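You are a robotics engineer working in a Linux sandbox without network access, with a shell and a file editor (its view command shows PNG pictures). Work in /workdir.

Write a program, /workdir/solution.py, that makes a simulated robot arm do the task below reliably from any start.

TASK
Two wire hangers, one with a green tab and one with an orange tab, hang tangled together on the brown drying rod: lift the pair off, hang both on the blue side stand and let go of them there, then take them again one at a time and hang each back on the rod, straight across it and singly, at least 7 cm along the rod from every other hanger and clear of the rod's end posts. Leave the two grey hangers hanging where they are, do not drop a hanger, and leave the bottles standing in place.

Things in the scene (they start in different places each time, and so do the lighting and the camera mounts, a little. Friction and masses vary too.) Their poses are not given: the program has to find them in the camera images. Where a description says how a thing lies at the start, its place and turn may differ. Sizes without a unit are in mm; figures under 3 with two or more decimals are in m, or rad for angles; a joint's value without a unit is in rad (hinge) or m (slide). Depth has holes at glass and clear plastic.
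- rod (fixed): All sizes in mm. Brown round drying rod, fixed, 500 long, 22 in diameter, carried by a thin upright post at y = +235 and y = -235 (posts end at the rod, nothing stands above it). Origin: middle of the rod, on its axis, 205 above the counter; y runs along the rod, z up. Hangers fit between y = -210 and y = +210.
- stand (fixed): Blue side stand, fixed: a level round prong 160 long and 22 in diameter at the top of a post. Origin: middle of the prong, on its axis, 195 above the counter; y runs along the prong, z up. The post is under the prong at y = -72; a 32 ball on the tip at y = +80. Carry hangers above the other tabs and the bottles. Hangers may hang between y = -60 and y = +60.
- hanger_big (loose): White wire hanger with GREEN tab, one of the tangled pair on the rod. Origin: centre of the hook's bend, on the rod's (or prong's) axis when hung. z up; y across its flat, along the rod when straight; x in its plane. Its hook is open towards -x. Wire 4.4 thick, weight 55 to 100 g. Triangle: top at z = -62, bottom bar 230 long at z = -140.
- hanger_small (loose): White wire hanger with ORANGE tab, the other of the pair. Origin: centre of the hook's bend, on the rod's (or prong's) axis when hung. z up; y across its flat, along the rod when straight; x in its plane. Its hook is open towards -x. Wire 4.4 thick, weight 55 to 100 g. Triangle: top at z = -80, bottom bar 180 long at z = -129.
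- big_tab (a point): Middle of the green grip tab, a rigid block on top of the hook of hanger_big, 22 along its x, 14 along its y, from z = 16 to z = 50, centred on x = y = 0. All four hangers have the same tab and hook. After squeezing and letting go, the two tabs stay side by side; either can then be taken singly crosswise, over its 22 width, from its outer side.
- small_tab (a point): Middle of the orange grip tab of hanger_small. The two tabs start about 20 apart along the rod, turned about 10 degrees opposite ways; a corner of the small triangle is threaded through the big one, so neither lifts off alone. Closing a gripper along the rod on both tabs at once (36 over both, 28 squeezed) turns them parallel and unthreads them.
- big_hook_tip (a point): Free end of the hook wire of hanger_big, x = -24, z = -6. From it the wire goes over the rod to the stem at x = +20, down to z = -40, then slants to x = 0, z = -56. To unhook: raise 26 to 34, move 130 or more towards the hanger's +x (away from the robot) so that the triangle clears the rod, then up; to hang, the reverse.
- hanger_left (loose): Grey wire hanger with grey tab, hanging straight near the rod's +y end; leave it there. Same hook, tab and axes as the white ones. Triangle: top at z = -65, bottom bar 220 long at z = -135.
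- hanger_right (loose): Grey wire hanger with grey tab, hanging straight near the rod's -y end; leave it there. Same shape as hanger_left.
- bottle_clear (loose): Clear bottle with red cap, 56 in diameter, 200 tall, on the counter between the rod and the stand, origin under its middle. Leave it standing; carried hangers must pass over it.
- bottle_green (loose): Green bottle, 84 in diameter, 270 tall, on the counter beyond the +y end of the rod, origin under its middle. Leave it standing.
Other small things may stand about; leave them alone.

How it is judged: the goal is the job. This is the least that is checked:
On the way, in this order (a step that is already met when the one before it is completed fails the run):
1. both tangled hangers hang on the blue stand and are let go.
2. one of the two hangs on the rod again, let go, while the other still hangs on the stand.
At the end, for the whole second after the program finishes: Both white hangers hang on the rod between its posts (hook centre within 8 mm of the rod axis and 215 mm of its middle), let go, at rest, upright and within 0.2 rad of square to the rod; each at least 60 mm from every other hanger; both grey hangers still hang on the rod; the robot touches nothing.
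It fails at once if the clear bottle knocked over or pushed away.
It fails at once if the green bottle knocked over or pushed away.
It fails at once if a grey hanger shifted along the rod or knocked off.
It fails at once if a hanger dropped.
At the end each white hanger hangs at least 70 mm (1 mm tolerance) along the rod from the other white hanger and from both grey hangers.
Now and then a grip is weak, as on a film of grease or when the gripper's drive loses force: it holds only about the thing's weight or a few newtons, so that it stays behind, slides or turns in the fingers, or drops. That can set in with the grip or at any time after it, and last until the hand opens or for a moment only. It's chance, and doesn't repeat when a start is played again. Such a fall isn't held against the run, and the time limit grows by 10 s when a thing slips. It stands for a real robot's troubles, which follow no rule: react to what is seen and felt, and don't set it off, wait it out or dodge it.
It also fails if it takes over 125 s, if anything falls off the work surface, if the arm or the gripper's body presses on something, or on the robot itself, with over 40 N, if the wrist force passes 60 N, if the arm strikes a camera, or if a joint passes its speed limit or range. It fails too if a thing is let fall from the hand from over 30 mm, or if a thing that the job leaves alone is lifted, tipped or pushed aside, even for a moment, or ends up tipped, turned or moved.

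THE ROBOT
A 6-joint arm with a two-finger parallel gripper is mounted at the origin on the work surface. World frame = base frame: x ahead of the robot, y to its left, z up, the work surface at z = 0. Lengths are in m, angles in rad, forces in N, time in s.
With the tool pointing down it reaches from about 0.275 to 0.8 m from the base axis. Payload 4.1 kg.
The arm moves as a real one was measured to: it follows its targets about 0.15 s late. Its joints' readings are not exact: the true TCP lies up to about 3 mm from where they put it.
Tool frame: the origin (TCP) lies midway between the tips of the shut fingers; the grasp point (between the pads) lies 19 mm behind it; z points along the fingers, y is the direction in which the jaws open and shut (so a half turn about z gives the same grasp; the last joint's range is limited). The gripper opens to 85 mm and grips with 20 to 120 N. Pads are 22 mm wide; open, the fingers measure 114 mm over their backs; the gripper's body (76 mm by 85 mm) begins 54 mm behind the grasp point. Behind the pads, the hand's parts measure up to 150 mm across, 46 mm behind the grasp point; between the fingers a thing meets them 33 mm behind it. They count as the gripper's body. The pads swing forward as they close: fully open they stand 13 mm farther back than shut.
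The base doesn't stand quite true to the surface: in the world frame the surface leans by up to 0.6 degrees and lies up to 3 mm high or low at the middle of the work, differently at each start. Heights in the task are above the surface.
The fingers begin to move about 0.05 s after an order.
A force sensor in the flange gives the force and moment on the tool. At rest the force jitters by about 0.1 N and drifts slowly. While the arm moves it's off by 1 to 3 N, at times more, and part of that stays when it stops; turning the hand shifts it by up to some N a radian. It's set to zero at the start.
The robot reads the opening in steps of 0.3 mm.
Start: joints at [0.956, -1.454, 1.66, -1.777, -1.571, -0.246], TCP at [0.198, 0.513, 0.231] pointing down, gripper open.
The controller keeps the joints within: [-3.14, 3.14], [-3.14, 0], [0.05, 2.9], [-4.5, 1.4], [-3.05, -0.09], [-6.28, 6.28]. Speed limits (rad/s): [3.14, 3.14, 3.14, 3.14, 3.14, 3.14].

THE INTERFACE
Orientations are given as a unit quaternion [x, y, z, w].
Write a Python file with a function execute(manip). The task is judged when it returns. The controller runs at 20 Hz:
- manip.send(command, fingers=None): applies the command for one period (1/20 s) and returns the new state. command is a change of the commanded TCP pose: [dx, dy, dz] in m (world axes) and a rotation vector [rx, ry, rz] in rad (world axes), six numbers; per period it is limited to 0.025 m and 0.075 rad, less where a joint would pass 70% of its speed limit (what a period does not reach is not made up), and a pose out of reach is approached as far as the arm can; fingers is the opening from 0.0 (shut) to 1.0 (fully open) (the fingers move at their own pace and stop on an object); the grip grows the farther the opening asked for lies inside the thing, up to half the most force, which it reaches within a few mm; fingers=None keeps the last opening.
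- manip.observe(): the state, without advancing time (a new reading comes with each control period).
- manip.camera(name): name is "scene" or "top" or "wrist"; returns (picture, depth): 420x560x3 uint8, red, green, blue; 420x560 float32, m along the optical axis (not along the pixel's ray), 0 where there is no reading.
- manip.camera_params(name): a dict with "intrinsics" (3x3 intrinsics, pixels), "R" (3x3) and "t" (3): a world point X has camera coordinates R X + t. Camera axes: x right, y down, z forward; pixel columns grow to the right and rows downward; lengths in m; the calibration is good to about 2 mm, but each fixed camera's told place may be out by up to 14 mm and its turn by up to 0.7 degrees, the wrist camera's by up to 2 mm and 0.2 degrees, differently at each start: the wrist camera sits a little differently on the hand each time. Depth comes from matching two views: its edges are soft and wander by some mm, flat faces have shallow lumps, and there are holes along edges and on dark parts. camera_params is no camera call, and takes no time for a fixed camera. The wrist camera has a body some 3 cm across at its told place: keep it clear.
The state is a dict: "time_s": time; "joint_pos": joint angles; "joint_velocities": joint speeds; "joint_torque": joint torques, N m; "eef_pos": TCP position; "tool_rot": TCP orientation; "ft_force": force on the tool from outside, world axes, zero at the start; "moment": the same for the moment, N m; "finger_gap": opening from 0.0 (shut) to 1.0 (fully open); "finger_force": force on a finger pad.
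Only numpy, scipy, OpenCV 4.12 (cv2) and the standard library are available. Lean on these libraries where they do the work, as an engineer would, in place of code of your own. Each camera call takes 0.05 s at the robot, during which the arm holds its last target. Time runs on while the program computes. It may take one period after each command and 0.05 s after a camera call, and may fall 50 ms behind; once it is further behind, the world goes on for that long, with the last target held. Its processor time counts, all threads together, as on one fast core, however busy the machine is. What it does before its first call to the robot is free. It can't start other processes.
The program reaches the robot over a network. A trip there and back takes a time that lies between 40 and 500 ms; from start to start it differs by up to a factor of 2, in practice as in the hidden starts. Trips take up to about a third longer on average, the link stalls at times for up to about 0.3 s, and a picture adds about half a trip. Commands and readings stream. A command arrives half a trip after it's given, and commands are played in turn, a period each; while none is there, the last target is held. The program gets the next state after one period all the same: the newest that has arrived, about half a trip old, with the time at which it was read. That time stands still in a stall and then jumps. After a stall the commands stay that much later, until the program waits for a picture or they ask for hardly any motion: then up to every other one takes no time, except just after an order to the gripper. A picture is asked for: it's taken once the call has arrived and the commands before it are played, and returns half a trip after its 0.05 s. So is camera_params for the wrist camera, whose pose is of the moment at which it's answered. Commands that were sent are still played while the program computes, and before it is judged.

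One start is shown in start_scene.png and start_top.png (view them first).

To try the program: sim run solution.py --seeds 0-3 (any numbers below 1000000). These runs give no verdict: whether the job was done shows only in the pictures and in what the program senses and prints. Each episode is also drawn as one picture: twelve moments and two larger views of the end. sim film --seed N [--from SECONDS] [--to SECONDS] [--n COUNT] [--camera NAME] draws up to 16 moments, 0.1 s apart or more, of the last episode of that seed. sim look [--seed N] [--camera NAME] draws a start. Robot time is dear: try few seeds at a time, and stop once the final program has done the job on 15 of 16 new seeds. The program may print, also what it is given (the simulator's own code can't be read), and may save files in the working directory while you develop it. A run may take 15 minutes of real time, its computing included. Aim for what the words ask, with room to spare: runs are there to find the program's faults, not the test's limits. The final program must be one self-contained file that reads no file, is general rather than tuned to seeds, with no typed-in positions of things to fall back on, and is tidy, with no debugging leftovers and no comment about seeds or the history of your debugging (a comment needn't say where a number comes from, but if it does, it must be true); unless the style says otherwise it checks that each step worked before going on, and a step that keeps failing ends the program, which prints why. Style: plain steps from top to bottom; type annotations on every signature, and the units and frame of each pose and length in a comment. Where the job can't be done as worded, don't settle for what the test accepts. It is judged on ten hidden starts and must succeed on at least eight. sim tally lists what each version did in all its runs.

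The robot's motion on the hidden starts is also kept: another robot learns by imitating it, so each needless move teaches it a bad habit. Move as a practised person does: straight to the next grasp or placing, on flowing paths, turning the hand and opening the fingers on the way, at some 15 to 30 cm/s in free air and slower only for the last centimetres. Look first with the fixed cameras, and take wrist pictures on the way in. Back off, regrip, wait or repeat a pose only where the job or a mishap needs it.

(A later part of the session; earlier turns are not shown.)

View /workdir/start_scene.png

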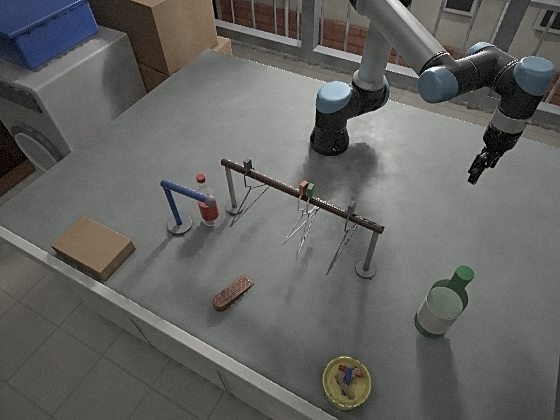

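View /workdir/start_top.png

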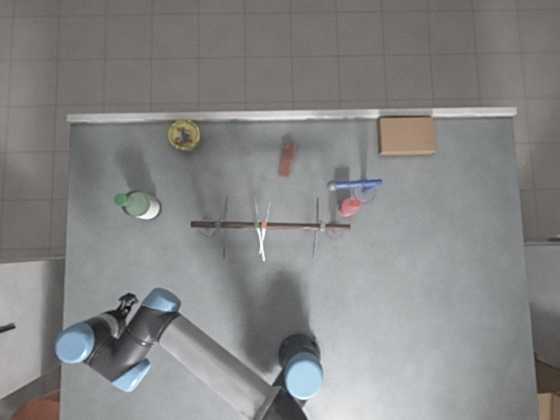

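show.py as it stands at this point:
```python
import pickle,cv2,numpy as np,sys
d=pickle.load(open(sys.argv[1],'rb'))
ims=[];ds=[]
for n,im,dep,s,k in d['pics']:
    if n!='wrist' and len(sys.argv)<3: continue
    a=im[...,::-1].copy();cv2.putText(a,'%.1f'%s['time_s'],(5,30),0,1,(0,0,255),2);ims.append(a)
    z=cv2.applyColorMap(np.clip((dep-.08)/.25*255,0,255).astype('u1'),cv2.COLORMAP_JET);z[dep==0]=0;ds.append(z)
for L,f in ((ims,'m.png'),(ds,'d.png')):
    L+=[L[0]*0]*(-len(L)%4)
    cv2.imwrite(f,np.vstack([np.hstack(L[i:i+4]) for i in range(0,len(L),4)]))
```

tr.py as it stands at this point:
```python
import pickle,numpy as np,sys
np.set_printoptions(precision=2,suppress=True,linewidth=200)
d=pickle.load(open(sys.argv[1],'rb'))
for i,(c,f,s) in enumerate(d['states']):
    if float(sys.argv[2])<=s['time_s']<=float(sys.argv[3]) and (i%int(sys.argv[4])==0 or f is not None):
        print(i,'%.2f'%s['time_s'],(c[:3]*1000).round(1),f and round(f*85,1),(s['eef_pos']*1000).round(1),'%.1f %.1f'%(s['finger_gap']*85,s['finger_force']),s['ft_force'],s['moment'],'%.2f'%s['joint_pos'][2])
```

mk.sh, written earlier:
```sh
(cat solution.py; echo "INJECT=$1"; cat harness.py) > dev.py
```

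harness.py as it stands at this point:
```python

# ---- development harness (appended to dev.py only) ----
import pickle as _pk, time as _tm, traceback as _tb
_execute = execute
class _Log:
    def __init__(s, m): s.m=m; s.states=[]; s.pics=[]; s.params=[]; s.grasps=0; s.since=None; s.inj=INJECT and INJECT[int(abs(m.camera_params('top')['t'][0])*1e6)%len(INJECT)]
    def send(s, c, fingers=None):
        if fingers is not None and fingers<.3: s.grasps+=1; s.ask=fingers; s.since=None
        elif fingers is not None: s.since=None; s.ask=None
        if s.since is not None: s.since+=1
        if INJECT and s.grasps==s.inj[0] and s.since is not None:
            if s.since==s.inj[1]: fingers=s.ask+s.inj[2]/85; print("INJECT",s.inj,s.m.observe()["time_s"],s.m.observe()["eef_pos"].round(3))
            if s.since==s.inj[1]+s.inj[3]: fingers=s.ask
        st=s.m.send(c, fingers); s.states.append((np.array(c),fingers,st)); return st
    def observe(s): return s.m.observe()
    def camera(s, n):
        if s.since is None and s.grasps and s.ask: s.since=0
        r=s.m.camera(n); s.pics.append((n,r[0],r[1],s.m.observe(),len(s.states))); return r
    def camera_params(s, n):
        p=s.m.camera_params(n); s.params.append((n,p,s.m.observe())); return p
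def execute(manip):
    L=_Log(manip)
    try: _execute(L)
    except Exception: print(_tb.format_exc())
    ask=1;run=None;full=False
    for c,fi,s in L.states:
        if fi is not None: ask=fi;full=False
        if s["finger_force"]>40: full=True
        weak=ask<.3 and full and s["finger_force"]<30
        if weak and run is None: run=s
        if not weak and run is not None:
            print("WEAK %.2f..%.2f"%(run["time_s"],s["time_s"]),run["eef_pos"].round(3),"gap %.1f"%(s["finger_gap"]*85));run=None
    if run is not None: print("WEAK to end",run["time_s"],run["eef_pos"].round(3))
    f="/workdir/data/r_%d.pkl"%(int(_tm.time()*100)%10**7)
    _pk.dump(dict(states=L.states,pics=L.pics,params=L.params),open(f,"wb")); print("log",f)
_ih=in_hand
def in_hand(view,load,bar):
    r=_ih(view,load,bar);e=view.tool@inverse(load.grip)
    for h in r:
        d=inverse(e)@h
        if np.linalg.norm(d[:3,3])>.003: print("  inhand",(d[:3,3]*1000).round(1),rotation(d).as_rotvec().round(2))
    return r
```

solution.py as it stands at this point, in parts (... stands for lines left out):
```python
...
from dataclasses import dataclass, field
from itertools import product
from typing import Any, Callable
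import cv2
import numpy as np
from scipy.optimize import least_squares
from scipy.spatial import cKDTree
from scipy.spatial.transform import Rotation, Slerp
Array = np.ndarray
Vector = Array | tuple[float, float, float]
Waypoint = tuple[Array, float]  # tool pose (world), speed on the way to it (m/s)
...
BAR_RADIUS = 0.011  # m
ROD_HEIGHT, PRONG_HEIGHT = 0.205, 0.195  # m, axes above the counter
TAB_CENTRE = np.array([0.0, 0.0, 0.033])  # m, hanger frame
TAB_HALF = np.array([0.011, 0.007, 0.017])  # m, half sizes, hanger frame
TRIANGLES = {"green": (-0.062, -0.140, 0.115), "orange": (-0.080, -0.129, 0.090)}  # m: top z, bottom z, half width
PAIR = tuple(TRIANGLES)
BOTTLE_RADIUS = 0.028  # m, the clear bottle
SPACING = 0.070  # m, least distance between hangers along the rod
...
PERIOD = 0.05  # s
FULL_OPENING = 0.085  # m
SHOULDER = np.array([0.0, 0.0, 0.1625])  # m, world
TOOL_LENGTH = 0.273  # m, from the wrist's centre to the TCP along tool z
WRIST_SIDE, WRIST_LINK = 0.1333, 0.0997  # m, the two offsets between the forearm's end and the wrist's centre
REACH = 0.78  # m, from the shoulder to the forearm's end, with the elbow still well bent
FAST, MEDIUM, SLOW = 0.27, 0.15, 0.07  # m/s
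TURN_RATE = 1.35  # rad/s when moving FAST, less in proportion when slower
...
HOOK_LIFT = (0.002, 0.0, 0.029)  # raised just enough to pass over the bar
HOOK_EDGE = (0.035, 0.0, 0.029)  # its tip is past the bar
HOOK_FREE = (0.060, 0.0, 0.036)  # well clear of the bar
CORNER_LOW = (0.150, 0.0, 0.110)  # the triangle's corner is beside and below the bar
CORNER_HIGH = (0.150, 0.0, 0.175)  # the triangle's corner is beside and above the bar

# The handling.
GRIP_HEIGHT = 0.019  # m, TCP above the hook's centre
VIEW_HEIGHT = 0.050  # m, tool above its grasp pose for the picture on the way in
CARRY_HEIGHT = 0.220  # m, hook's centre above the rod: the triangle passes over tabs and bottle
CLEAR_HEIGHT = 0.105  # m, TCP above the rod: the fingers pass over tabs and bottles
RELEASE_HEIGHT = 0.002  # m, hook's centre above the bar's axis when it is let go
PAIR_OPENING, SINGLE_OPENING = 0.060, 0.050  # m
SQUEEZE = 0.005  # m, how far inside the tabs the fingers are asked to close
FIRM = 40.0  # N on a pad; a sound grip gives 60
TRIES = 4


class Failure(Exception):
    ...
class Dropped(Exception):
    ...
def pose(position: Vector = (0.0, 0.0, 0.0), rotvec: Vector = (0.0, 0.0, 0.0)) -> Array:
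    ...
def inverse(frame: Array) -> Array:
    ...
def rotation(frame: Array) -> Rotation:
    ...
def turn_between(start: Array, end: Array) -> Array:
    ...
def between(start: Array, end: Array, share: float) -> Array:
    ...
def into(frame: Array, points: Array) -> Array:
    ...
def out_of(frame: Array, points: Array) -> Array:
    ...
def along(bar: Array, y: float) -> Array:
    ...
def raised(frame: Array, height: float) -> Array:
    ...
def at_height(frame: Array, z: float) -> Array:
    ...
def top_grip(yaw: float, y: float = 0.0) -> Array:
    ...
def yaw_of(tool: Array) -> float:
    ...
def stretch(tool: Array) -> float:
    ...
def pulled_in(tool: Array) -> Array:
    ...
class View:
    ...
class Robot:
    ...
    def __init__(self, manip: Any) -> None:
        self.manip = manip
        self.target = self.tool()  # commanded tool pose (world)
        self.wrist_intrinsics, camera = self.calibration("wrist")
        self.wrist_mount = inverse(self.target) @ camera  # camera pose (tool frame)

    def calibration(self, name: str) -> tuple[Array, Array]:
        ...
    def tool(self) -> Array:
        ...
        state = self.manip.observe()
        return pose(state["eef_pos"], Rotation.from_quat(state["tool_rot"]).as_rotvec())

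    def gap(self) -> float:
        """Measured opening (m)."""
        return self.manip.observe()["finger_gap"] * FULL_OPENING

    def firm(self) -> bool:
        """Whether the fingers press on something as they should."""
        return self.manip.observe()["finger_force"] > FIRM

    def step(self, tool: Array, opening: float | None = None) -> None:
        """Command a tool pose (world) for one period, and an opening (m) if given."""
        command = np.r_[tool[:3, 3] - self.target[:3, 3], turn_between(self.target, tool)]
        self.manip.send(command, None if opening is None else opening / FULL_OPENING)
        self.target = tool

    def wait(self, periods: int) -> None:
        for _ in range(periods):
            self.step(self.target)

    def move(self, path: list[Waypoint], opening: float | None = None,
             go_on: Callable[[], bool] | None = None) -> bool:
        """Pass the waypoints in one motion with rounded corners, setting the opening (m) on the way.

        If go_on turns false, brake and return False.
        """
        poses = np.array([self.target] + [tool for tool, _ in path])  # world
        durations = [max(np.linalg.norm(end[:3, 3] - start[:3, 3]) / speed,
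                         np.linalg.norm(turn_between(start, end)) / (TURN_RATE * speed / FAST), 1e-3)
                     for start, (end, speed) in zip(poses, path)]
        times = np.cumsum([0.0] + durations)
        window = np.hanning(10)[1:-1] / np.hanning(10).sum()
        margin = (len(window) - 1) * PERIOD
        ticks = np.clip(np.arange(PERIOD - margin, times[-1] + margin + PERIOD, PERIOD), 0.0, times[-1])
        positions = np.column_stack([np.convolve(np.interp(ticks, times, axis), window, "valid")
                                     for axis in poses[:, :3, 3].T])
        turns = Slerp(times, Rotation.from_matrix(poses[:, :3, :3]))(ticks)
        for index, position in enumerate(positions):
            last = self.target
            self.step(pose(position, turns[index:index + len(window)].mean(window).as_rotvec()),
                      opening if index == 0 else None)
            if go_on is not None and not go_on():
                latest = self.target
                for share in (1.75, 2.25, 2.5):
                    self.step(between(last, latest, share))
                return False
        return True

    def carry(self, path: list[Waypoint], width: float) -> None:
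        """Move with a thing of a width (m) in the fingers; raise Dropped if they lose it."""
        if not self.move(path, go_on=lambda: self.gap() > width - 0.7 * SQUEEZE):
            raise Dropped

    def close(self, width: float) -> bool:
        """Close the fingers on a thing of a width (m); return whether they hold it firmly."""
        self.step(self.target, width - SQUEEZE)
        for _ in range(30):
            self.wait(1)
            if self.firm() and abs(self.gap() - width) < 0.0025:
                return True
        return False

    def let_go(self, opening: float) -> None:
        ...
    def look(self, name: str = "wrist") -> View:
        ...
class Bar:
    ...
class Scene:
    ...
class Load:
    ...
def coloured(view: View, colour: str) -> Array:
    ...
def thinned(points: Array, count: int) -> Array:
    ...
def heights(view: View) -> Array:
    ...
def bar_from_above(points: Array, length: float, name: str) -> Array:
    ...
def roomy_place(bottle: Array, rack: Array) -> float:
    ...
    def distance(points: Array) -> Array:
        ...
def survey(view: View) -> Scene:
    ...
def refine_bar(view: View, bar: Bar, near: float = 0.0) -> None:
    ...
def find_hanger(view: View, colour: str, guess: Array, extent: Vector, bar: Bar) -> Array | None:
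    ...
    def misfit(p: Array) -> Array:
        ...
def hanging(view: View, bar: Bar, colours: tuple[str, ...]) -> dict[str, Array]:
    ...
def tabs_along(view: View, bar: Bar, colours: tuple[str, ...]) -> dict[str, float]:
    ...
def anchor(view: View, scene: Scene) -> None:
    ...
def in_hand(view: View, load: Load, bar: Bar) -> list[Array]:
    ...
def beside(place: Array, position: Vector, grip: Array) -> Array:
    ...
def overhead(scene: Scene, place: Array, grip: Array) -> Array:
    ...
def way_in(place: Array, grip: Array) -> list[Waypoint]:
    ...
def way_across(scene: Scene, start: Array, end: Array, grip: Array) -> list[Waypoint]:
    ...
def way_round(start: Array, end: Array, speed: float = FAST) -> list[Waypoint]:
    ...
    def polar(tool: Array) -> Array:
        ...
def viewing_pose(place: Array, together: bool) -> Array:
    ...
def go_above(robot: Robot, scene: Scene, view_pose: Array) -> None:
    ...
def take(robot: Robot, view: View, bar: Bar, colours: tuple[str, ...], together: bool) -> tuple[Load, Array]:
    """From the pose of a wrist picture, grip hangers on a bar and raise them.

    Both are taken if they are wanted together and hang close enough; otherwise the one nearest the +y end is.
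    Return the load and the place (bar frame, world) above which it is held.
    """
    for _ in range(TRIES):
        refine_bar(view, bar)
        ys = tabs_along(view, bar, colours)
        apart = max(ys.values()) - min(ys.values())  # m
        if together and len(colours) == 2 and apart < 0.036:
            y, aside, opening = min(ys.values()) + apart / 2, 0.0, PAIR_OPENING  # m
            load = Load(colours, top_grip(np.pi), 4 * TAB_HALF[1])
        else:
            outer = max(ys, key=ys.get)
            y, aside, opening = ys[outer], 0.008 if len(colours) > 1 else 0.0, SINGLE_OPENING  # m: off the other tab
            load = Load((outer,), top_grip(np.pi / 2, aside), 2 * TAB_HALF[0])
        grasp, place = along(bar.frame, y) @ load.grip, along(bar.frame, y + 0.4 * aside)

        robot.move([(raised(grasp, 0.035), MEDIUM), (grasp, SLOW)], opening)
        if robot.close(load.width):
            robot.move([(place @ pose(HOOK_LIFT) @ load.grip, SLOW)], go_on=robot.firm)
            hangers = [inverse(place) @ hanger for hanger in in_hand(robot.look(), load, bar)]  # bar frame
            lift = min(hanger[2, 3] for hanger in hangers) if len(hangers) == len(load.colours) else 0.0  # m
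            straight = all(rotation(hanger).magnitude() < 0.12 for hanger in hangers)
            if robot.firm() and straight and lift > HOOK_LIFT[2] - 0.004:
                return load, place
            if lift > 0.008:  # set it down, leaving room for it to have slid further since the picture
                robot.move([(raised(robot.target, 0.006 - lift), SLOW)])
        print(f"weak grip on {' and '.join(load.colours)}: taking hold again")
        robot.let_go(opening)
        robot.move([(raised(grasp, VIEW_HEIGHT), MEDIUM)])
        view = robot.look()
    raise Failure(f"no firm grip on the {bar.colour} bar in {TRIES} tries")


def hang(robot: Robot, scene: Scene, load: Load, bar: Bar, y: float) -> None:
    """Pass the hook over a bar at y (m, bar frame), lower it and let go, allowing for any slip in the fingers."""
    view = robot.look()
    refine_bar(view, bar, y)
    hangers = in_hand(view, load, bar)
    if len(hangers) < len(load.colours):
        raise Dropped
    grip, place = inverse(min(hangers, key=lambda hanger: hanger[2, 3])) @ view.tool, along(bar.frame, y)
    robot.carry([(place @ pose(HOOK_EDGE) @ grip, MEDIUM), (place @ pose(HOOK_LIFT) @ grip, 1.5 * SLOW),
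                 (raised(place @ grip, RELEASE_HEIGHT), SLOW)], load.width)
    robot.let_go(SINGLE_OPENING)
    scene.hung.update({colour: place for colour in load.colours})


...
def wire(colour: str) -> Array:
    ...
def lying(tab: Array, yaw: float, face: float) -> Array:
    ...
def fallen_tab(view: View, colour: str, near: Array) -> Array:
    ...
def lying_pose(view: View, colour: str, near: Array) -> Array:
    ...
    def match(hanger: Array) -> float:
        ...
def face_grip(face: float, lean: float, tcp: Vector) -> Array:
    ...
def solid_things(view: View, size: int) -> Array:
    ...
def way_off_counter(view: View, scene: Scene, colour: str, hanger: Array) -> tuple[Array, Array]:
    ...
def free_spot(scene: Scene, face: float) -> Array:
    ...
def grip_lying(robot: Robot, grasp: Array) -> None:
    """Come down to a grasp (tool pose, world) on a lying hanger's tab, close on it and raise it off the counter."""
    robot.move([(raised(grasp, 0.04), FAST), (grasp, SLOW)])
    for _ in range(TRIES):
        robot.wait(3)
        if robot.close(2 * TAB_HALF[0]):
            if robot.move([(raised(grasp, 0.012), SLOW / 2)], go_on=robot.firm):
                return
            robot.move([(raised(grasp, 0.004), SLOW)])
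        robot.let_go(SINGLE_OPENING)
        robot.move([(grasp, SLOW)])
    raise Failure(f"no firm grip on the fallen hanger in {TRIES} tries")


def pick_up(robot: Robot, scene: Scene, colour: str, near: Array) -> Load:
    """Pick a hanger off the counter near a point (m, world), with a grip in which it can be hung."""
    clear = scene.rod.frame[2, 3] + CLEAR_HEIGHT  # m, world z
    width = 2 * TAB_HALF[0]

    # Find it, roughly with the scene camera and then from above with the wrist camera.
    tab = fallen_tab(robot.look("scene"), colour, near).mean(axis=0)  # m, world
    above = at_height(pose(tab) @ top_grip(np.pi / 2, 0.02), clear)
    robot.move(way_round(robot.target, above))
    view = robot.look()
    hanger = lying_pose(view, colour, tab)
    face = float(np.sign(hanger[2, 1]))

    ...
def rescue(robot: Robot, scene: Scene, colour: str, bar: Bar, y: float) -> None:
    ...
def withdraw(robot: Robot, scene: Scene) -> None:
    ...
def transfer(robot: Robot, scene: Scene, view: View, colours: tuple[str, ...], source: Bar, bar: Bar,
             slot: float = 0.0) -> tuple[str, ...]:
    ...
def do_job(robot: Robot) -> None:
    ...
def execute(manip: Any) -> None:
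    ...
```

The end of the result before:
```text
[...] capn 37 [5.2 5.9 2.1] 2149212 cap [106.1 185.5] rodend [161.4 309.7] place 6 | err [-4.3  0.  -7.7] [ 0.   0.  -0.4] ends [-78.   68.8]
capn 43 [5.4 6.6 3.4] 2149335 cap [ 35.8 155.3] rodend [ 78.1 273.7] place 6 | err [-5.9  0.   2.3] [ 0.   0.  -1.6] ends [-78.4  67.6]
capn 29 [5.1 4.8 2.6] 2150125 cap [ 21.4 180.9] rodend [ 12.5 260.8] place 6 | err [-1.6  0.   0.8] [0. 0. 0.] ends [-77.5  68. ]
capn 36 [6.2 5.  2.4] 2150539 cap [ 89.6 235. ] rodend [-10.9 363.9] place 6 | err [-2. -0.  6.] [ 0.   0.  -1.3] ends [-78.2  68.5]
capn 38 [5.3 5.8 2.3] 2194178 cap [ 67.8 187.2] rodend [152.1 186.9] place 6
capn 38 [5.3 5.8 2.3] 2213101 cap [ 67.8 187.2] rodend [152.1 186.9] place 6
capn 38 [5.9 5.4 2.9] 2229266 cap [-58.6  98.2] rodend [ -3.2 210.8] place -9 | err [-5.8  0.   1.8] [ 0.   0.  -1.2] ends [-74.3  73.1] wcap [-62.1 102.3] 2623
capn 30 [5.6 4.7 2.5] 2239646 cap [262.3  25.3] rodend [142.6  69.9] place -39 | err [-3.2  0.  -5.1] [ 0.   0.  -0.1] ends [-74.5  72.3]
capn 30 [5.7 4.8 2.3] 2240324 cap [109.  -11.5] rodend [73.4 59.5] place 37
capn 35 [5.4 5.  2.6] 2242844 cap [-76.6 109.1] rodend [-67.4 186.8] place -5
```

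```bash
cd /workdir; sh mk.sh "[]"; sim run dev.py --seeds 21-21 ; sh mk.sh "[(1,1,6,6)]"; sim run dev.py --seeds 22-22;  sh mk.sh "[(2,100,6,6)]"; sim run dev.py --seeds 1-1; sh mk.sh "[(1,45,5.6,1)]"; sim run dev.py --seeds 34-34; sim tally | tail -5
```

```text
seed 21: ran (37.64 s, 0.07 s of it while the program computed)
  peaks (forces smoothed over 0.04 s; joint_speed as a share of its limit): {'wrist_N': 8.52, 'joint_speed': 0.49}
  printed:
    done: both hangers hang singly on the rod
    log /workdir/data/r_2263772.pkl
seed 21 drawn, picture: /workdir/pics/film_34_21.png
1 run
seed 22: ran (18.9 s, 0.06 s of it while the program computed)
  peaks (forces smoothed over 0.04 s; joint_speed as a share of its limit): {'wrist_N': 5.2, 'joint_speed': 0.59}
  printed:
    INJECT (1, 1, 6, 6) 6.5667 [0.474 0.218 0.25 ]
    green and orange slipped from the fingers
    weak grip on orange: taking hold again
    stopped: not all of the hangers (green, orange) are seen on the brown bar
    WEAK 6.97..7.63 [0.474 0.218 0.25 ] gap 22.9
    log /workdir/data/r_2265557.pkl
seed 22 drawn, picture: /workdir/pics/film_35_22.png
1 run
seed 1: ran (42.14 s, 0.07 s of it while the program computed)
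  peaks (forces smoothed over 0.04 s; joint_speed as a share of its limit): {'wrist_N': 5.12, 'joint_speed': 0.55}
  printed:
      inhand [ 0.   0.4 -6.1] [-0. -0.  0.]
    weak grip on green: taking hold again
    done: both hangers hang singly on the rod
    WEAK 16.48..16.63 [ 0.54  -0.222  0.228] gap 20.4
    log /workdir/data/r_2270847.pkl
seed 1 drawn, picture: /workdir/pics/film_36_1.png
1 run
seed 34: ran (46.17 s, 0.11 s of it while the program computed)
  peaks (forces smoothed over 0.04 s; joint_speed as a share of its limit): {'wrist_N': 4.63, 'joint_speed': 0.56}
  printed:
    INJECT (1, 45, 5.6, 1) 8.8 [0.608 0.196 0.439]
      inhand [ 0.4  0.  -9.2] [-0. -0.  0.]
      inhand [ 0.3  0.  -8.9] [-0. -0.  0.]
    weak grip on green: taking hold again
    done: both hangers hang singly on the rod
    WEAK 9.26..9.31 [0.626 0.075 0.442] gap 26.4
    WEAK 30.66..32.08 [ 0.516 -0.25   0.211] gap 21.7
    log /workdir/data/r_2276338.pkl
seed 34 drawn, picture: /workdir/pics/film_37_34.png
1 run
version 16, dev.py: 1 runs, on seeds 21; peak wrist force 8 N, highest fall 0 mm, largest shift of a thing to be left alone 0 mm
version 17, dev.py: 1 runs, on seeds 22; peak wrist force 5 N, highest fall 5 mm, largest shift of a thing to be left alone 4 mm
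version 18, dev.py: 1 runs, on seeds 1; peak wrist force 5 N, highest fall 2 mm, largest shift of a thing to be left alone 0 mm
version 19, dev.py: 1 runs, on seeds 34; peak wrist force 5 N, highest fall 2 mm, largest shift of a thing to be left alone 0 mm
The program as it stands hasn't run.
```

```bash
cd /workdir; python3 show.py data/r_2263772.pkl; cp m.png m2.png; python3 show.py data/r_2265557.pkl; python3 tr.py data/r_2265557.pkl 6.5 9 2;python3 tr.py data/r_2265557.pkl 11 18 5; sim film --seed 22 --from 6.8 --to 8.8 --n 12 --camera wrist
```

View /workdir/m.png

View /workdir/m2.png

```text
93 6.60 [0.2 0.  0. ] 29.0 [474.4 218.  250.2] 27.1 60.0 [ 3.11  0.33 -1.74] [ 0.01 -0.07  0.07] 1.69
94 6.65 [0.9 0.  0.1] None [474.4 218.  250.2] 27.1 60.0 [ 3.12  0.02 -1.74] [ 0.01 -0.08  0.08] 1.69
96 6.78 [3.7 0.1 0.4] None [474.4 218.  250.2] 27.1 60.0 [ 3.02  0.09 -1.78] [ 0.   -0.07  0.08] 1.69
98 6.85 [6.6 0.3 0.8] None [474.4 218.  250.2] 27.1 60.0 [ 3.35  0.06 -1.82] [ 0.   -0.07  0.09] 1.69
99 6.90 [7.2 0.3 0.9] 23.0 [474.4 218.  250.2] 27.1 60.0 [ 3.07  0.16 -1.82] [ 0.01 -0.07  0.08] 1.69
100 6.97 [7.5 0.3 0.9] None [474.5 218.  250.2] 28.7 0.0 [ 3.24  0.3  -0.03] [ 0.   -0.05  0.08] 1.69
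102 7.08 [7.9 0.3 2.1] None [475.2 218.  250.4] 29.0 0.0 [ 2.6   0.23 -0.21] [ 0.01 -0.02  0.07] 1.69
104 7.16 [9.1 0.4 5.1] None [477.8 218.2 250.8] 29.0 0.0 [ 1.87 -0.34  0.39] [-0.02  0.03  0.08] 1.68
106 7.25 [10.1  0.4  7.8] None [484.6 218.4 251.7] 28.3 0.0 [ 2.21  0.02 -0.19] [0.   0.02 0.08] 1.67
108 7.25 [10.4  0.4  8.6] None [484.6 218.4 251.7] 28.3 0.0 [ 2.21  0.02 -0.19] [0.   0.02 0.08] 1.67
110 7.47 [7.7 0.3 6.5] None [511.9 219.5 255.5] 22.9 0.0 [ 2.71 -0.35 -0.24] [-0.   -0.05  0.08] 1.59
112 7.58 [2.6 0.1 2.2] None [525.2 220.  259.1] 22.9 0.0 [3.33 0.54 0.23] [ 0.01 -0.2   0.06] 1.55
113 7.63 [0. 0. 0.] 50.0 [528.6 220.1 260.2] 22.9 0.0 [ 1.87  0.58 -0.37] [0.   0.02 0.06] 1.54
114 7.68 [0. 0. 0.] None [532.8 220.3 262.2] 22.9 0.0 [ 1.52 -0.19 -0.88] [0.01 0.08 0.08] 1.52
116 7.77 [0. 0. 0.] None [544.3 220.9 269.4] 22.9 0.0 [ 2.08 -0.12  0.11] [-0.    0.03  0.08] 1.47
118 7.88 [0. 0. 0.] None [564.3 221.7 284.3] 22.9 0.0 [ 2.29 -0.15  0.62] [ 0.   -0.02  0.07] 1.38
120 7.97 [0. 0. 0.] None [582.4 222.4 298.7] 22.9 0.0 [3.35 0.9  0.58] [ 0.04 -0.15  0.07] 1.29
122 8.08 [-1.6 -0.1  0. ] None [599.2 222.9 312.5] 24.5 0.0 [2.89 0.38 1.84] [ 0.   -0.2   0.07] 1.20
124 8.19 [-6.7 -0.3  0. ] None [605.2 223.1 317.5] 39.8 0.0 [2.57 0.26 0.46] [ 0.01 -0.11  0.06] 1.17
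126 8.29 [-11.9  -0.5   0. ] None [606.7 223.2 318.8] 50.0 0.0 [3.29 0.17 0.23] [ 0.01 -0.09  0.08] 1.16
128 8.35 [-13.5  -0.5   0. ] None [607.  223.2 319.1] 50.0 0.0 [ 3.12  0.14 -0.03] [ 0.   -0.07  0.08] 1.16
130 8.42 [-13.5  -0.5  -0. ] None [607.1 223.3 319.2] 50.0 0.0 [ 2.8   0.23 -0.04] [ 0.01 -0.06  0.07] 1.16
132 8.58 [-11.9  -0.5  -1.6] None [606.4 223.3 319.3] 50.0 0.0 [ 3.23 -0.06 -0.19] [ 0.02 -0.14  0.08] 1.16
134 8.68 [-6.7 -0.3 -6.6] None [602.  223.  319.2] 50.0 0.0 [4.41 1.51 0.12] [ 0.02 -0.22  0.07] 1.17
136 8.78 [-1.6 -0.1 -9.3] None [587.6 222.4 319.2] 50.0 0.0 [4.02 0.4  0.04] [ 0.01 -0.2   0.07] 1.22
138 8.88 [ 0.   0.  -5.4] None [568.  221.7 319.5] 50.0 0.0 [4.57 0.09 0.98] [ 0.02 -0.16  0.09] 1.28
140 8.98 [ 0.  0. -1.] None [540.7 220.7 319.8] 50.0 0.0 [ 5.62 -0.7  -0.06] [-0.01 -0.07  0.09] 1.36
170 11.07 [-0.1  1.6 -0.4] None [471.5 238.4 266.3] 50.0 0.0 [3.02 0.21 0.14] [-0.   -0.04  0.04] 1.64
175 11.31 [-0.1  1.6 -0.4] None [471.1 246.1 264.4] 50.0 0.0 [ 1.73 -0.94  0.49] [-0.02 -0.02  0.05] 1.64
180 11.55 [-0.1  1.6 -0.4] None [470.7 253.8 262.5] 50.0 0.0 [ 1.85 -1.57 -0.53] [-0.03 -0.02  0.07] 1.63
185 11.82 [-0.1  1.6 -0.4] None [470.2 262.2 260.4] 50.0 0.0 [ 2.03 -1.47  0.21] [-0.02 -0.03  0.04] 1.63
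190 12.07 [-0.   0.8 -1.8] None [469.8 270.2 258.5] 50.0 0.0 [ 0.87 -1.54  0.16] [-0.02 -0.02  0.03] 1.62
195 12.31 [ 0.   0.  -3.5] None [469.4 277.9 256.6] 50.0 0.0 [ 0.88 -1.54  0.08] [-0.01 -0.01  0.01] 1.62
200 12.50 [ 0.   0.  -1.9] None [469.2 283.  253.1] 50.0 0.0 [-0.07 -0.92  0.98] [0.02 0.01 0.03] 1.62
205 12.80 [0. 0. 0.] 17.0 [469.1 284.9 235.8] 50.0 0.0 [ 0.52 -0.72  0.31] [-0. -0.  0.] 1.65
210 13.07 [0. 0. 0.] None [469.  284.9 221.8] 50.0 0.0 [-0.09 -0.62  0.01] [-0.    0.02  0.03] 1.68
215 13.31 [0. 0. 0.] None [469.  284.9 220. ] 28.0 0.0 [ 0.05 -0.29  0.62] [0.01 0.01 0.02] 1.69
220 13.55 [0.  0.  0.4] None [469.  285.  220.1] 20.4 58.4 [-2.05 -0.35  4.06] [-0.07  0.6  -0.01] 1.69
225 13.82 [0.2 0.4 3.4] None [469.  285.  220.1] 20.4 58.4 [-1.94 -0.39  4.03] [-0.07  0.59 -0.01] 1.69
230 14.06 [0.1 0.2 2. ] None [469. 285. 221.] 20.4 58.5 [-0.04 -0.45 -0.97] [-0.01  0.02  0.02] 1.68
235 14.30 [0. 0. 0.] None [469.6 286.  229.9] 20.4 58.6 [ 0.33 -0.87 -1.81] [-0.03 -0.01  0.02] 1.66
240 15.08 [ 0.  0. -1.] None [470.9 288.2 248.8] 20.4 58.6 [-0.03 -1.   -1.16] [-0.03  0.    0.03] 1.62
245 15.32 [ 0.   0.  -3.4] None [470.9 288.2 248.8] 20.4 58.6 [ 0.07 -1.03 -1.17] [-0.03 -0.01  0.03] 1.62
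250 15.59 [ 0.   0.  -0.5] None [470.9 288.2 247.1] 20.4 58.6 [ 0.08 -0.99 -0.09] [-0.01  0.02  0.02] 1.62
255 15.78 [0. 0. 0.] None [470.9 288.2 238.1] 20.4 58.6 [ 0.28 -0.26 -0.26] [-0.    0.01  0.01] 1.64
256 15.83 [0. 0. 0.] 50.0 [470.9 288.2 235. ] 20.4 58.6 [ 0.2  -0.76 -0.66] [0.   0.01 0.02] 1.65
260 16.03 [-0.  -0.   0.2] None [470.9 288.1 226.1] 20.4 58.6 [ 0.62 -0.31 -0.94] [ 0. -0. -0.] 1.66
265 16.33 [-0.3 -0.5  6.6] None [470.9 288.2 224.1] 36.3 0.0 [ 0.58 -0.62  0.36] [-0.01 -0.02 -0.  ] 1.67
270 16.58 [-0.1 -0.2  2.3] None [470.9 288.  225. ] 50.0 0.0 [ 0.36 -0.39 -0.13] [ 0.01 -0.01  0.01] 1.67
275 16.84 [0. 0. 0.] None [470.1 286.7 245.5] 50.0 0.0 [ 0.22 -0.5   0.13] [-0.01  0.    0.02] 1.63
picture: /workdir/pics/part_1_22.png
```

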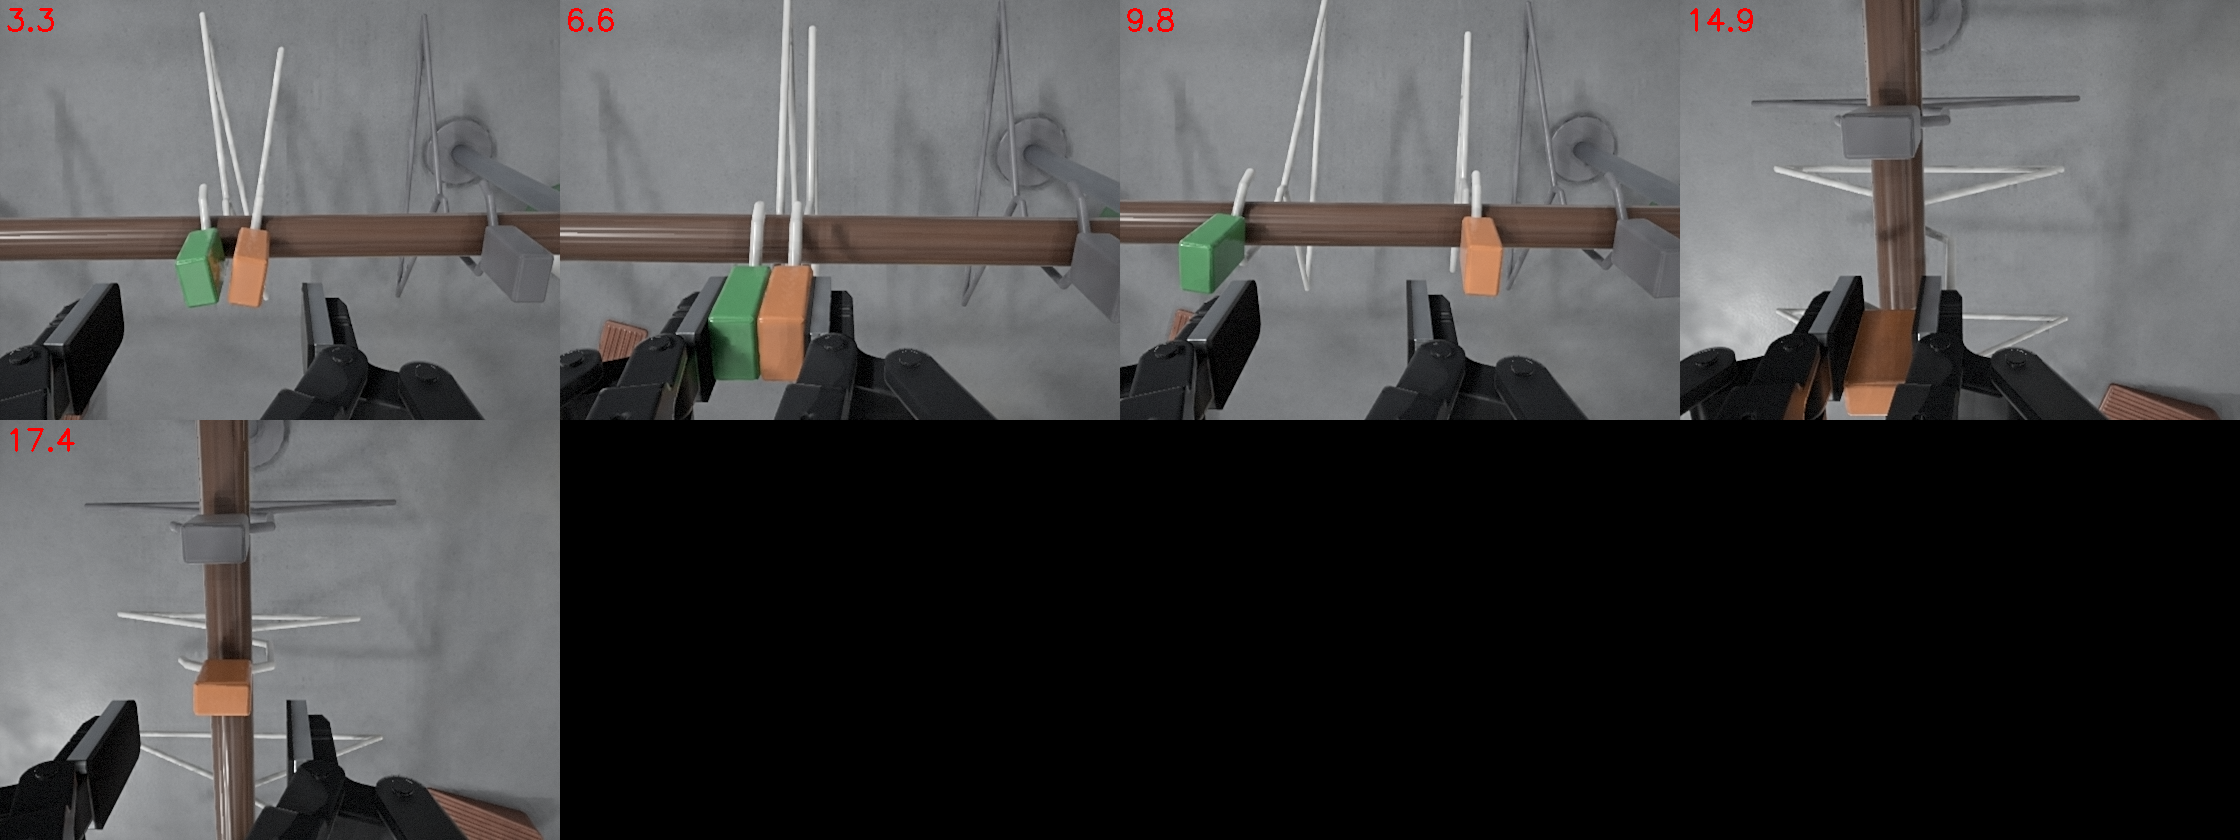

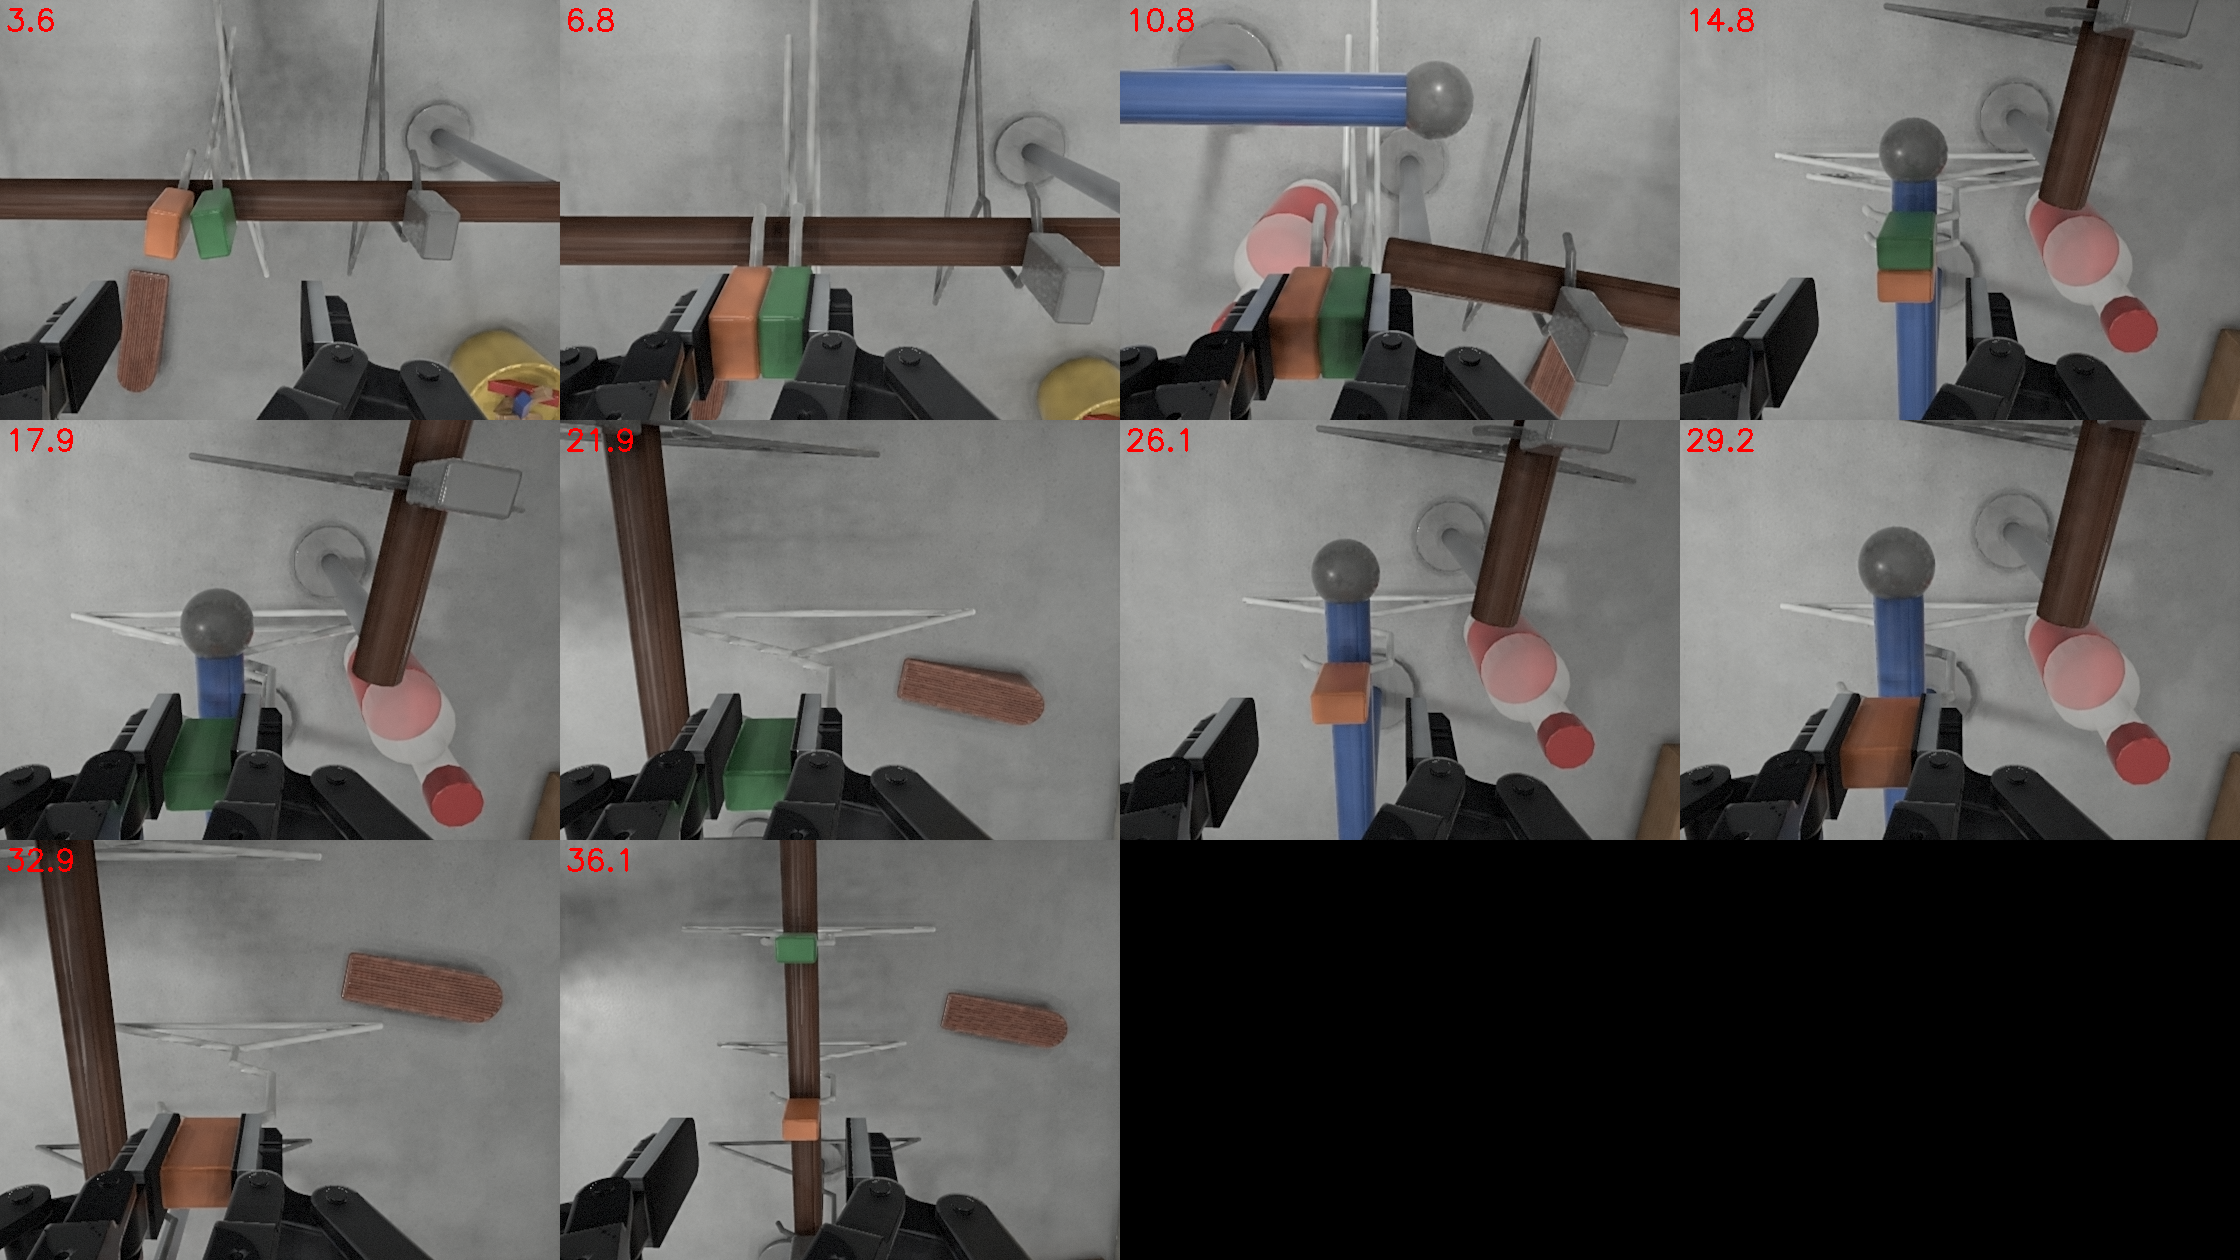

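```bash
cd /workdir; python3 - <<'E'
s=open('solution.py').read()
def rep(a,b):
    global s
    assert s.count(a)==1,a
    s=s.replace(a,b)
rep('''        apart = max(ys.values()) - min(ys.values())  # m
        if together and len(colours) == 2 and apart < 0.036:
            y, aside, opening = min(ys.values()) + apart / 2, 0.0, PAIR_OPENING  # m
            load = Load(colours, top_grip(np.pi), 4 * TAB_HALF[1])
        else:
            outer = max(ys, key=ys.get)
            y, aside, opening = ys[outer], 0.008 if len(colours) > 1 else 0.0, SINGLE_OPENING  # m: off the other tab
            load = Load((outer,), top_grip(np.pi / 2, aside), 2 * TAB_HALF[0])
        grasp, place = along(bar.frame, y) @ load.grip, along(bar.frame, y + 0.4 * aside)
''','''        outer = max(ys, key=ys.get)
        colours = tuple(colour for colour in colours if ys[outer] - ys[colour] < 0.036)  # it and a close neighbour
        if together and len(colours) == 2:
            y, aside, opening = float(np.mean(list(ys.values()))), 0.0, PAIR_OPENING  # m
            load = Load(colours, top_grip(np.pi), 4 * TAB_HALF[1])
        else:
            aside = 0.008 if len(colours) == 2 else 0.0  # m along the bar, to keep the pads off the other tab
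            y, opening = ys[outer], SINGLE_OPENING  # m
            load = Load((outer,), top_grip(np.pi / 2, aside), 2 * TAB_HALF[0])
        grasp, place = along(bar.frame, y) @ load.grip, along(bar.frame, y + 0.4 * aside)  # world
''')
open('solution.py','w').write(s)
h=open('harness.py').read()
h=h.replace("if s.since is None and s.grasps and s.ask: s.since=0","if s.grasps and s.ask: s.since=0 if s.since is None else 1000")
open('harness.py','w').write(h)
E
sh mk.sh "[(1,1,6,6)]"; sim run dev.py --seeds 22-22;  sh mk.sh "[(2,1017,6,3)]"; sim run dev.py --seeds 23-23; sh mk.sh "[(1,1017,6,3)]"; sim run dev.py --seeds 25-25; sim tally | tail -4
```

```text
seed 22: ran (72.07 s, 0.23 s of it while the program computed)
  peaks (forces smoothed over 0.04 s; joint_speed as a share of its limit): {'wrist_N': 10.54, 'joint_speed': 0.59}
  printed:
    INJECT (1, 1, 6, 6) 6.5667 [0.474 0.218 0.25 ]
    green and orange slipped from the fingers
    weak grip on orange: taking hold again
      inhand [ 0. -0. -8.] [-0.  0.  0.]
    weak grip on orange: taking hold again
      inhand [-0.  -5.2  0.2] [-0. -0. -0.]
      inhand [ 0.  -5.3  0.1] [ 0.  0. -0.]
    done: both hangers hang singly on the rod
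    WEAK 6.97..7.63 [0.474 0.218 0.25 ] gap 22.9
    WEAK 13.74..14.62 [0.469 0.277 0.22 ] gap 21.0
    WEAK 18.53..19.67 [0.47  0.276 0.223] gap 21.7
    log /workdir/data/r_2287699.pkl
seed 22 drawn, picture: /workdir/pics/film_38_22.png
1 run
seed 23: stopped at 25.14 s: the force at the wrist passed 60 N (25.14 s, 0.05 s of it while the program computed)
  peaks (forces smoothed over 0.04 s; joint_speed as a share of its limit): {'wrist_N': 60.37, 'joint_speed': 0.49}
  printed:
    INJECT (2, 1017, 6, 3) 24.4583 [0.581 0.206 0.259]
seed 23 drawn, picture: /workdir/pics/film_39_23.png
1 run
seed 25: stopped at 12.13 s: the force at the wrist passed 60 N (12.13 s)
  peaks (forces smoothed over 0.04 s; joint_speed as a share of its limit): {'wrist_N': 60.15, 'joint_speed': 0.54}
  printed:
    INJECT (1, 1017, 6, 3) 11.5583 [ 0.466 -0.236  0.246]
seed 25 drawn, picture: /workdir/pics/film_40_25.png
1 run
version 20, dev.py: 1 runs, on seeds 22; peak wrist force 10 N, highest fall 5 mm, largest shift of a thing to be left alone 5 mm
version 21, dev.py: 1 runs, on seeds 23; peak wrist force 60 N, highest fall 10 mm, largest shift of a thing to be left alone 0 mm
version 22, dev.py: 1 runs, on seeds 25; peak wrist force 60 N, highest fall 14 mm, largest shift of a thing to be left alone 0 mm
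The program as it stands hasn't run.
```

```bash
cd /workdir; python3 - <<'E'
s=open('solution.py').read()
def rep(a,b):
    global s
    assert s.count(a)==1,a
    s=s.replace(a,b)
def cut(a,b,new):
    global s
    i=s.index(a);j=s.index(b,i);s=s[:i]+new+s[j:]
rep("GRIP_HEIGHT = 0.019  # m, TCP above the hook's centre","GRIP_HEIGHT = 0.0155  # m, TCP above the hook's centre: a tab left behind on the bar stays between the pads")
rep("VIEW_HEIGHT = 0.050","VIEW_HEIGHT = 0.054")
rep("raised(grasp, 0.035)","raised(grasp, 0.038)")
rep("RELEASE_HEIGHT = 0.002","RELEASE_HEIGHT = 0.003")
rep("        self.target = self.tool()  # commanded tool pose (world)","        self.previous = self.target = self.tool()  # the last two commanded tool poses (world)")
rep("        self.target = tool\n","        self.previous, self.target = self.target, tool\n")
rep("If go_on turns false, brake and return False.","If go_on turns false, return False at once; the caller then brakes.")
rep("            last = self.target\n","")
cut("                latest = self.target\n","    def close(",'''                return False
        return True

    def brake(self, opening: float | None = None) -> None:
        """Come to rest from a motion that was cut short, setting the opening (m) at once if given."""
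        previous, latest = self.previous, self.target
        for share in (1.7, 2.1, 2.2):
            self.step(between(previous, latest, share), opening)
            opening = None

    def carry(self, path: list[Waypoint], width: float) -> None:
        """Move with a thing of a width (m) in the fingers; raise Dropped if they lose it."""
        if not self.move(path, go_on=lambda: self.holds(width)):
            self.brake()
            raise Dropped

''')
rep('''    def firm(self)''','''    def holds(self, width: float) -> bool:
        """Whether a thing of a width (m) is still between the fingers."""
        return self.gap() > width - 0.7 * SQUEEZE

    def firm(self)''')
rep('''            robot.move([(place @ pose(HOOK_LIFT) @ load.grip, SLOW)], go_on=robot.firm)
''','''            if not robot.move([(place @ pose(HOOK_LIFT) @ load.grip, SLOW)], go_on=robot.firm):
                robot.brake()
''')
rep('''            if lift > 0.008:  # set it down, leaving room for it to have slid further since the picture
                robot.move([(raised(robot.target, 0.006 - lift), SLOW)])
''','''            if lift > 0.010:  # set it down, leaving room for it to have slid further since the picture
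                if not robot.move([(raised(robot.target, 0.008 - lift), SLOW)], go_on=lambda: robot.holds(load.width)):
                    robot.brake(opening)
''')
rep('''                return
            robot.move([(raised(grasp, 0.004), SLOW)])
''','''                return
            robot.brake()
''')
cut("    view = robot.look()\n    refine_bar(view, bar, y)","    scene.hung.update({colour: place","""    for _ in range(TRIES):
        view = robot.look()
        refine_bar(view, bar, y)
        hangers = in_hand(view, load, bar)
        if len(hangers) < len(load.colours) or not robot.holds(load.width):
            raise Dropped
        lowest, place = min(hangers, key=lambda hanger: hanger[2, 3]), along(bar.frame, y)  # world
        grip, across = inverse(lowest) @ view.tool, into(place, lowest[:3, 3])[0]  # hanger frame; m, bar frame
        path = [(place @ pose(position) @ grip, speed)
                for position, speed in ((HOOK_EDGE, MEDIUM), (HOOK_LIFT, 1.5 * SLOW)) if position[0] < across - 0.008]
        was_firm = robot.firm()
        if robot.move(path + [(raised(place @ grip, RELEASE_HEIGHT), SLOW)],
                      go_on=lambda: robot.holds(load.width) and robot.firm() == was_firm):
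            robot.let_go(SINGLE_OPENING)
            break
        # The grip has changed, so the hanger may sit lower than it was seen: the hand must not press it on the bar.
        print(f"the grip on {' and '.join(load.colours)} changed just before hanging")
        if into(place, (robot.target @ inverse(grip))[:3, 3])[2] < 0.022:  # the hook is already round the bar
            robot.brake(SINGLE_OPENING)
            robot.wait(2)
            break
        robot.brake()
    else:
        raise Failure(f"the grip kept changing at the {bar.colour} bar")
""")
open('solution.py','w').write(s)
E
sh mk.sh "[(2,1017,5.6,1)]"; sim run dev.py --seeds 23-23; sh mk.sh "[(1,1017,6,3)]"; sim run dev.py --seeds 25-25;  sh mk.sh "[(3,1008,5.6,1)]"; sim run dev.py --seeds 36-36; sim tally | tail -4
```

```text
seed 23: ran (45.72 s, 0.07 s of it while the program computed)
  peaks (forces smoothed over 0.04 s; joint_speed as a share of its limit): {'wrist_N': 9.95, 'joint_speed': 0.49}
  printed:
      inhand [-0.  -1.4 -6.3] [0. 0. 0.]
    weak grip on orange: taking hold again
    done: both hangers hang singly on the rod
    WEAK 17.70..18.78 [ 0.513 -0.25   0.217] gap 22.0
    log /workdir/data/r_2304113.pkl
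seed 23 drawn, picture: /workdir/pics/film_41_23.png
1 run
seed 25: stopped at 12.24 s: the force at the wrist passed 60 N (12.24 s, 0.07 s of it while the program computed)
  peaks (forces smoothed over 0.04 s; joint_speed as a share of its limit): {'wrist_N': 61.24, 'joint_speed': 0.54}
  printed:
    INJECT (1, 1017, 6, 3) 11.5917 [ 0.468 -0.235  0.243]
    the grip on green and orange changed just before hanging
seed 25 drawn, picture: /workdir/pics/film_42_25.png
1 run
seed 36: ran (39.83 s, 0.15 s of it while the program computed)
  peaks (forces smoothed over 0.04 s; joint_speed as a share of its limit): {'wrist_N': 13.57, 'joint_speed': 0.49}
  printed:
    INJECT (3, 1008, 5.6, 1) 35.8667 [0.611 0.079 0.256]
    the grip on green changed just before hanging
    done: both hangers hang singly on the rod
    WEAK 36.31..36.35 [0.593 0.079 0.252] gap 20.7
    log /workdir/data/r_2310796.pkl
seed 36 drawn, picture: /workdir/pics/film_43_36.png
1 run
version 23, dev.py: 1 runs, on seeds 23; peak wrist force 10 N, highest fall 0 mm, largest shift of a thing to be left alone 0 mm
version 24, dev.py: 1 runs, on seeds 25; peak wrist force 61 N, highest fall 12 mm, largest shift of a thing to be left alone 0 mm
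version 25, dev.py: 1 runs, on seeds 36; peak wrist force 14 N, highest fall 8 mm, largest shift of a thing to be left alone 0 mm
The program as it stands hasn't run.
```

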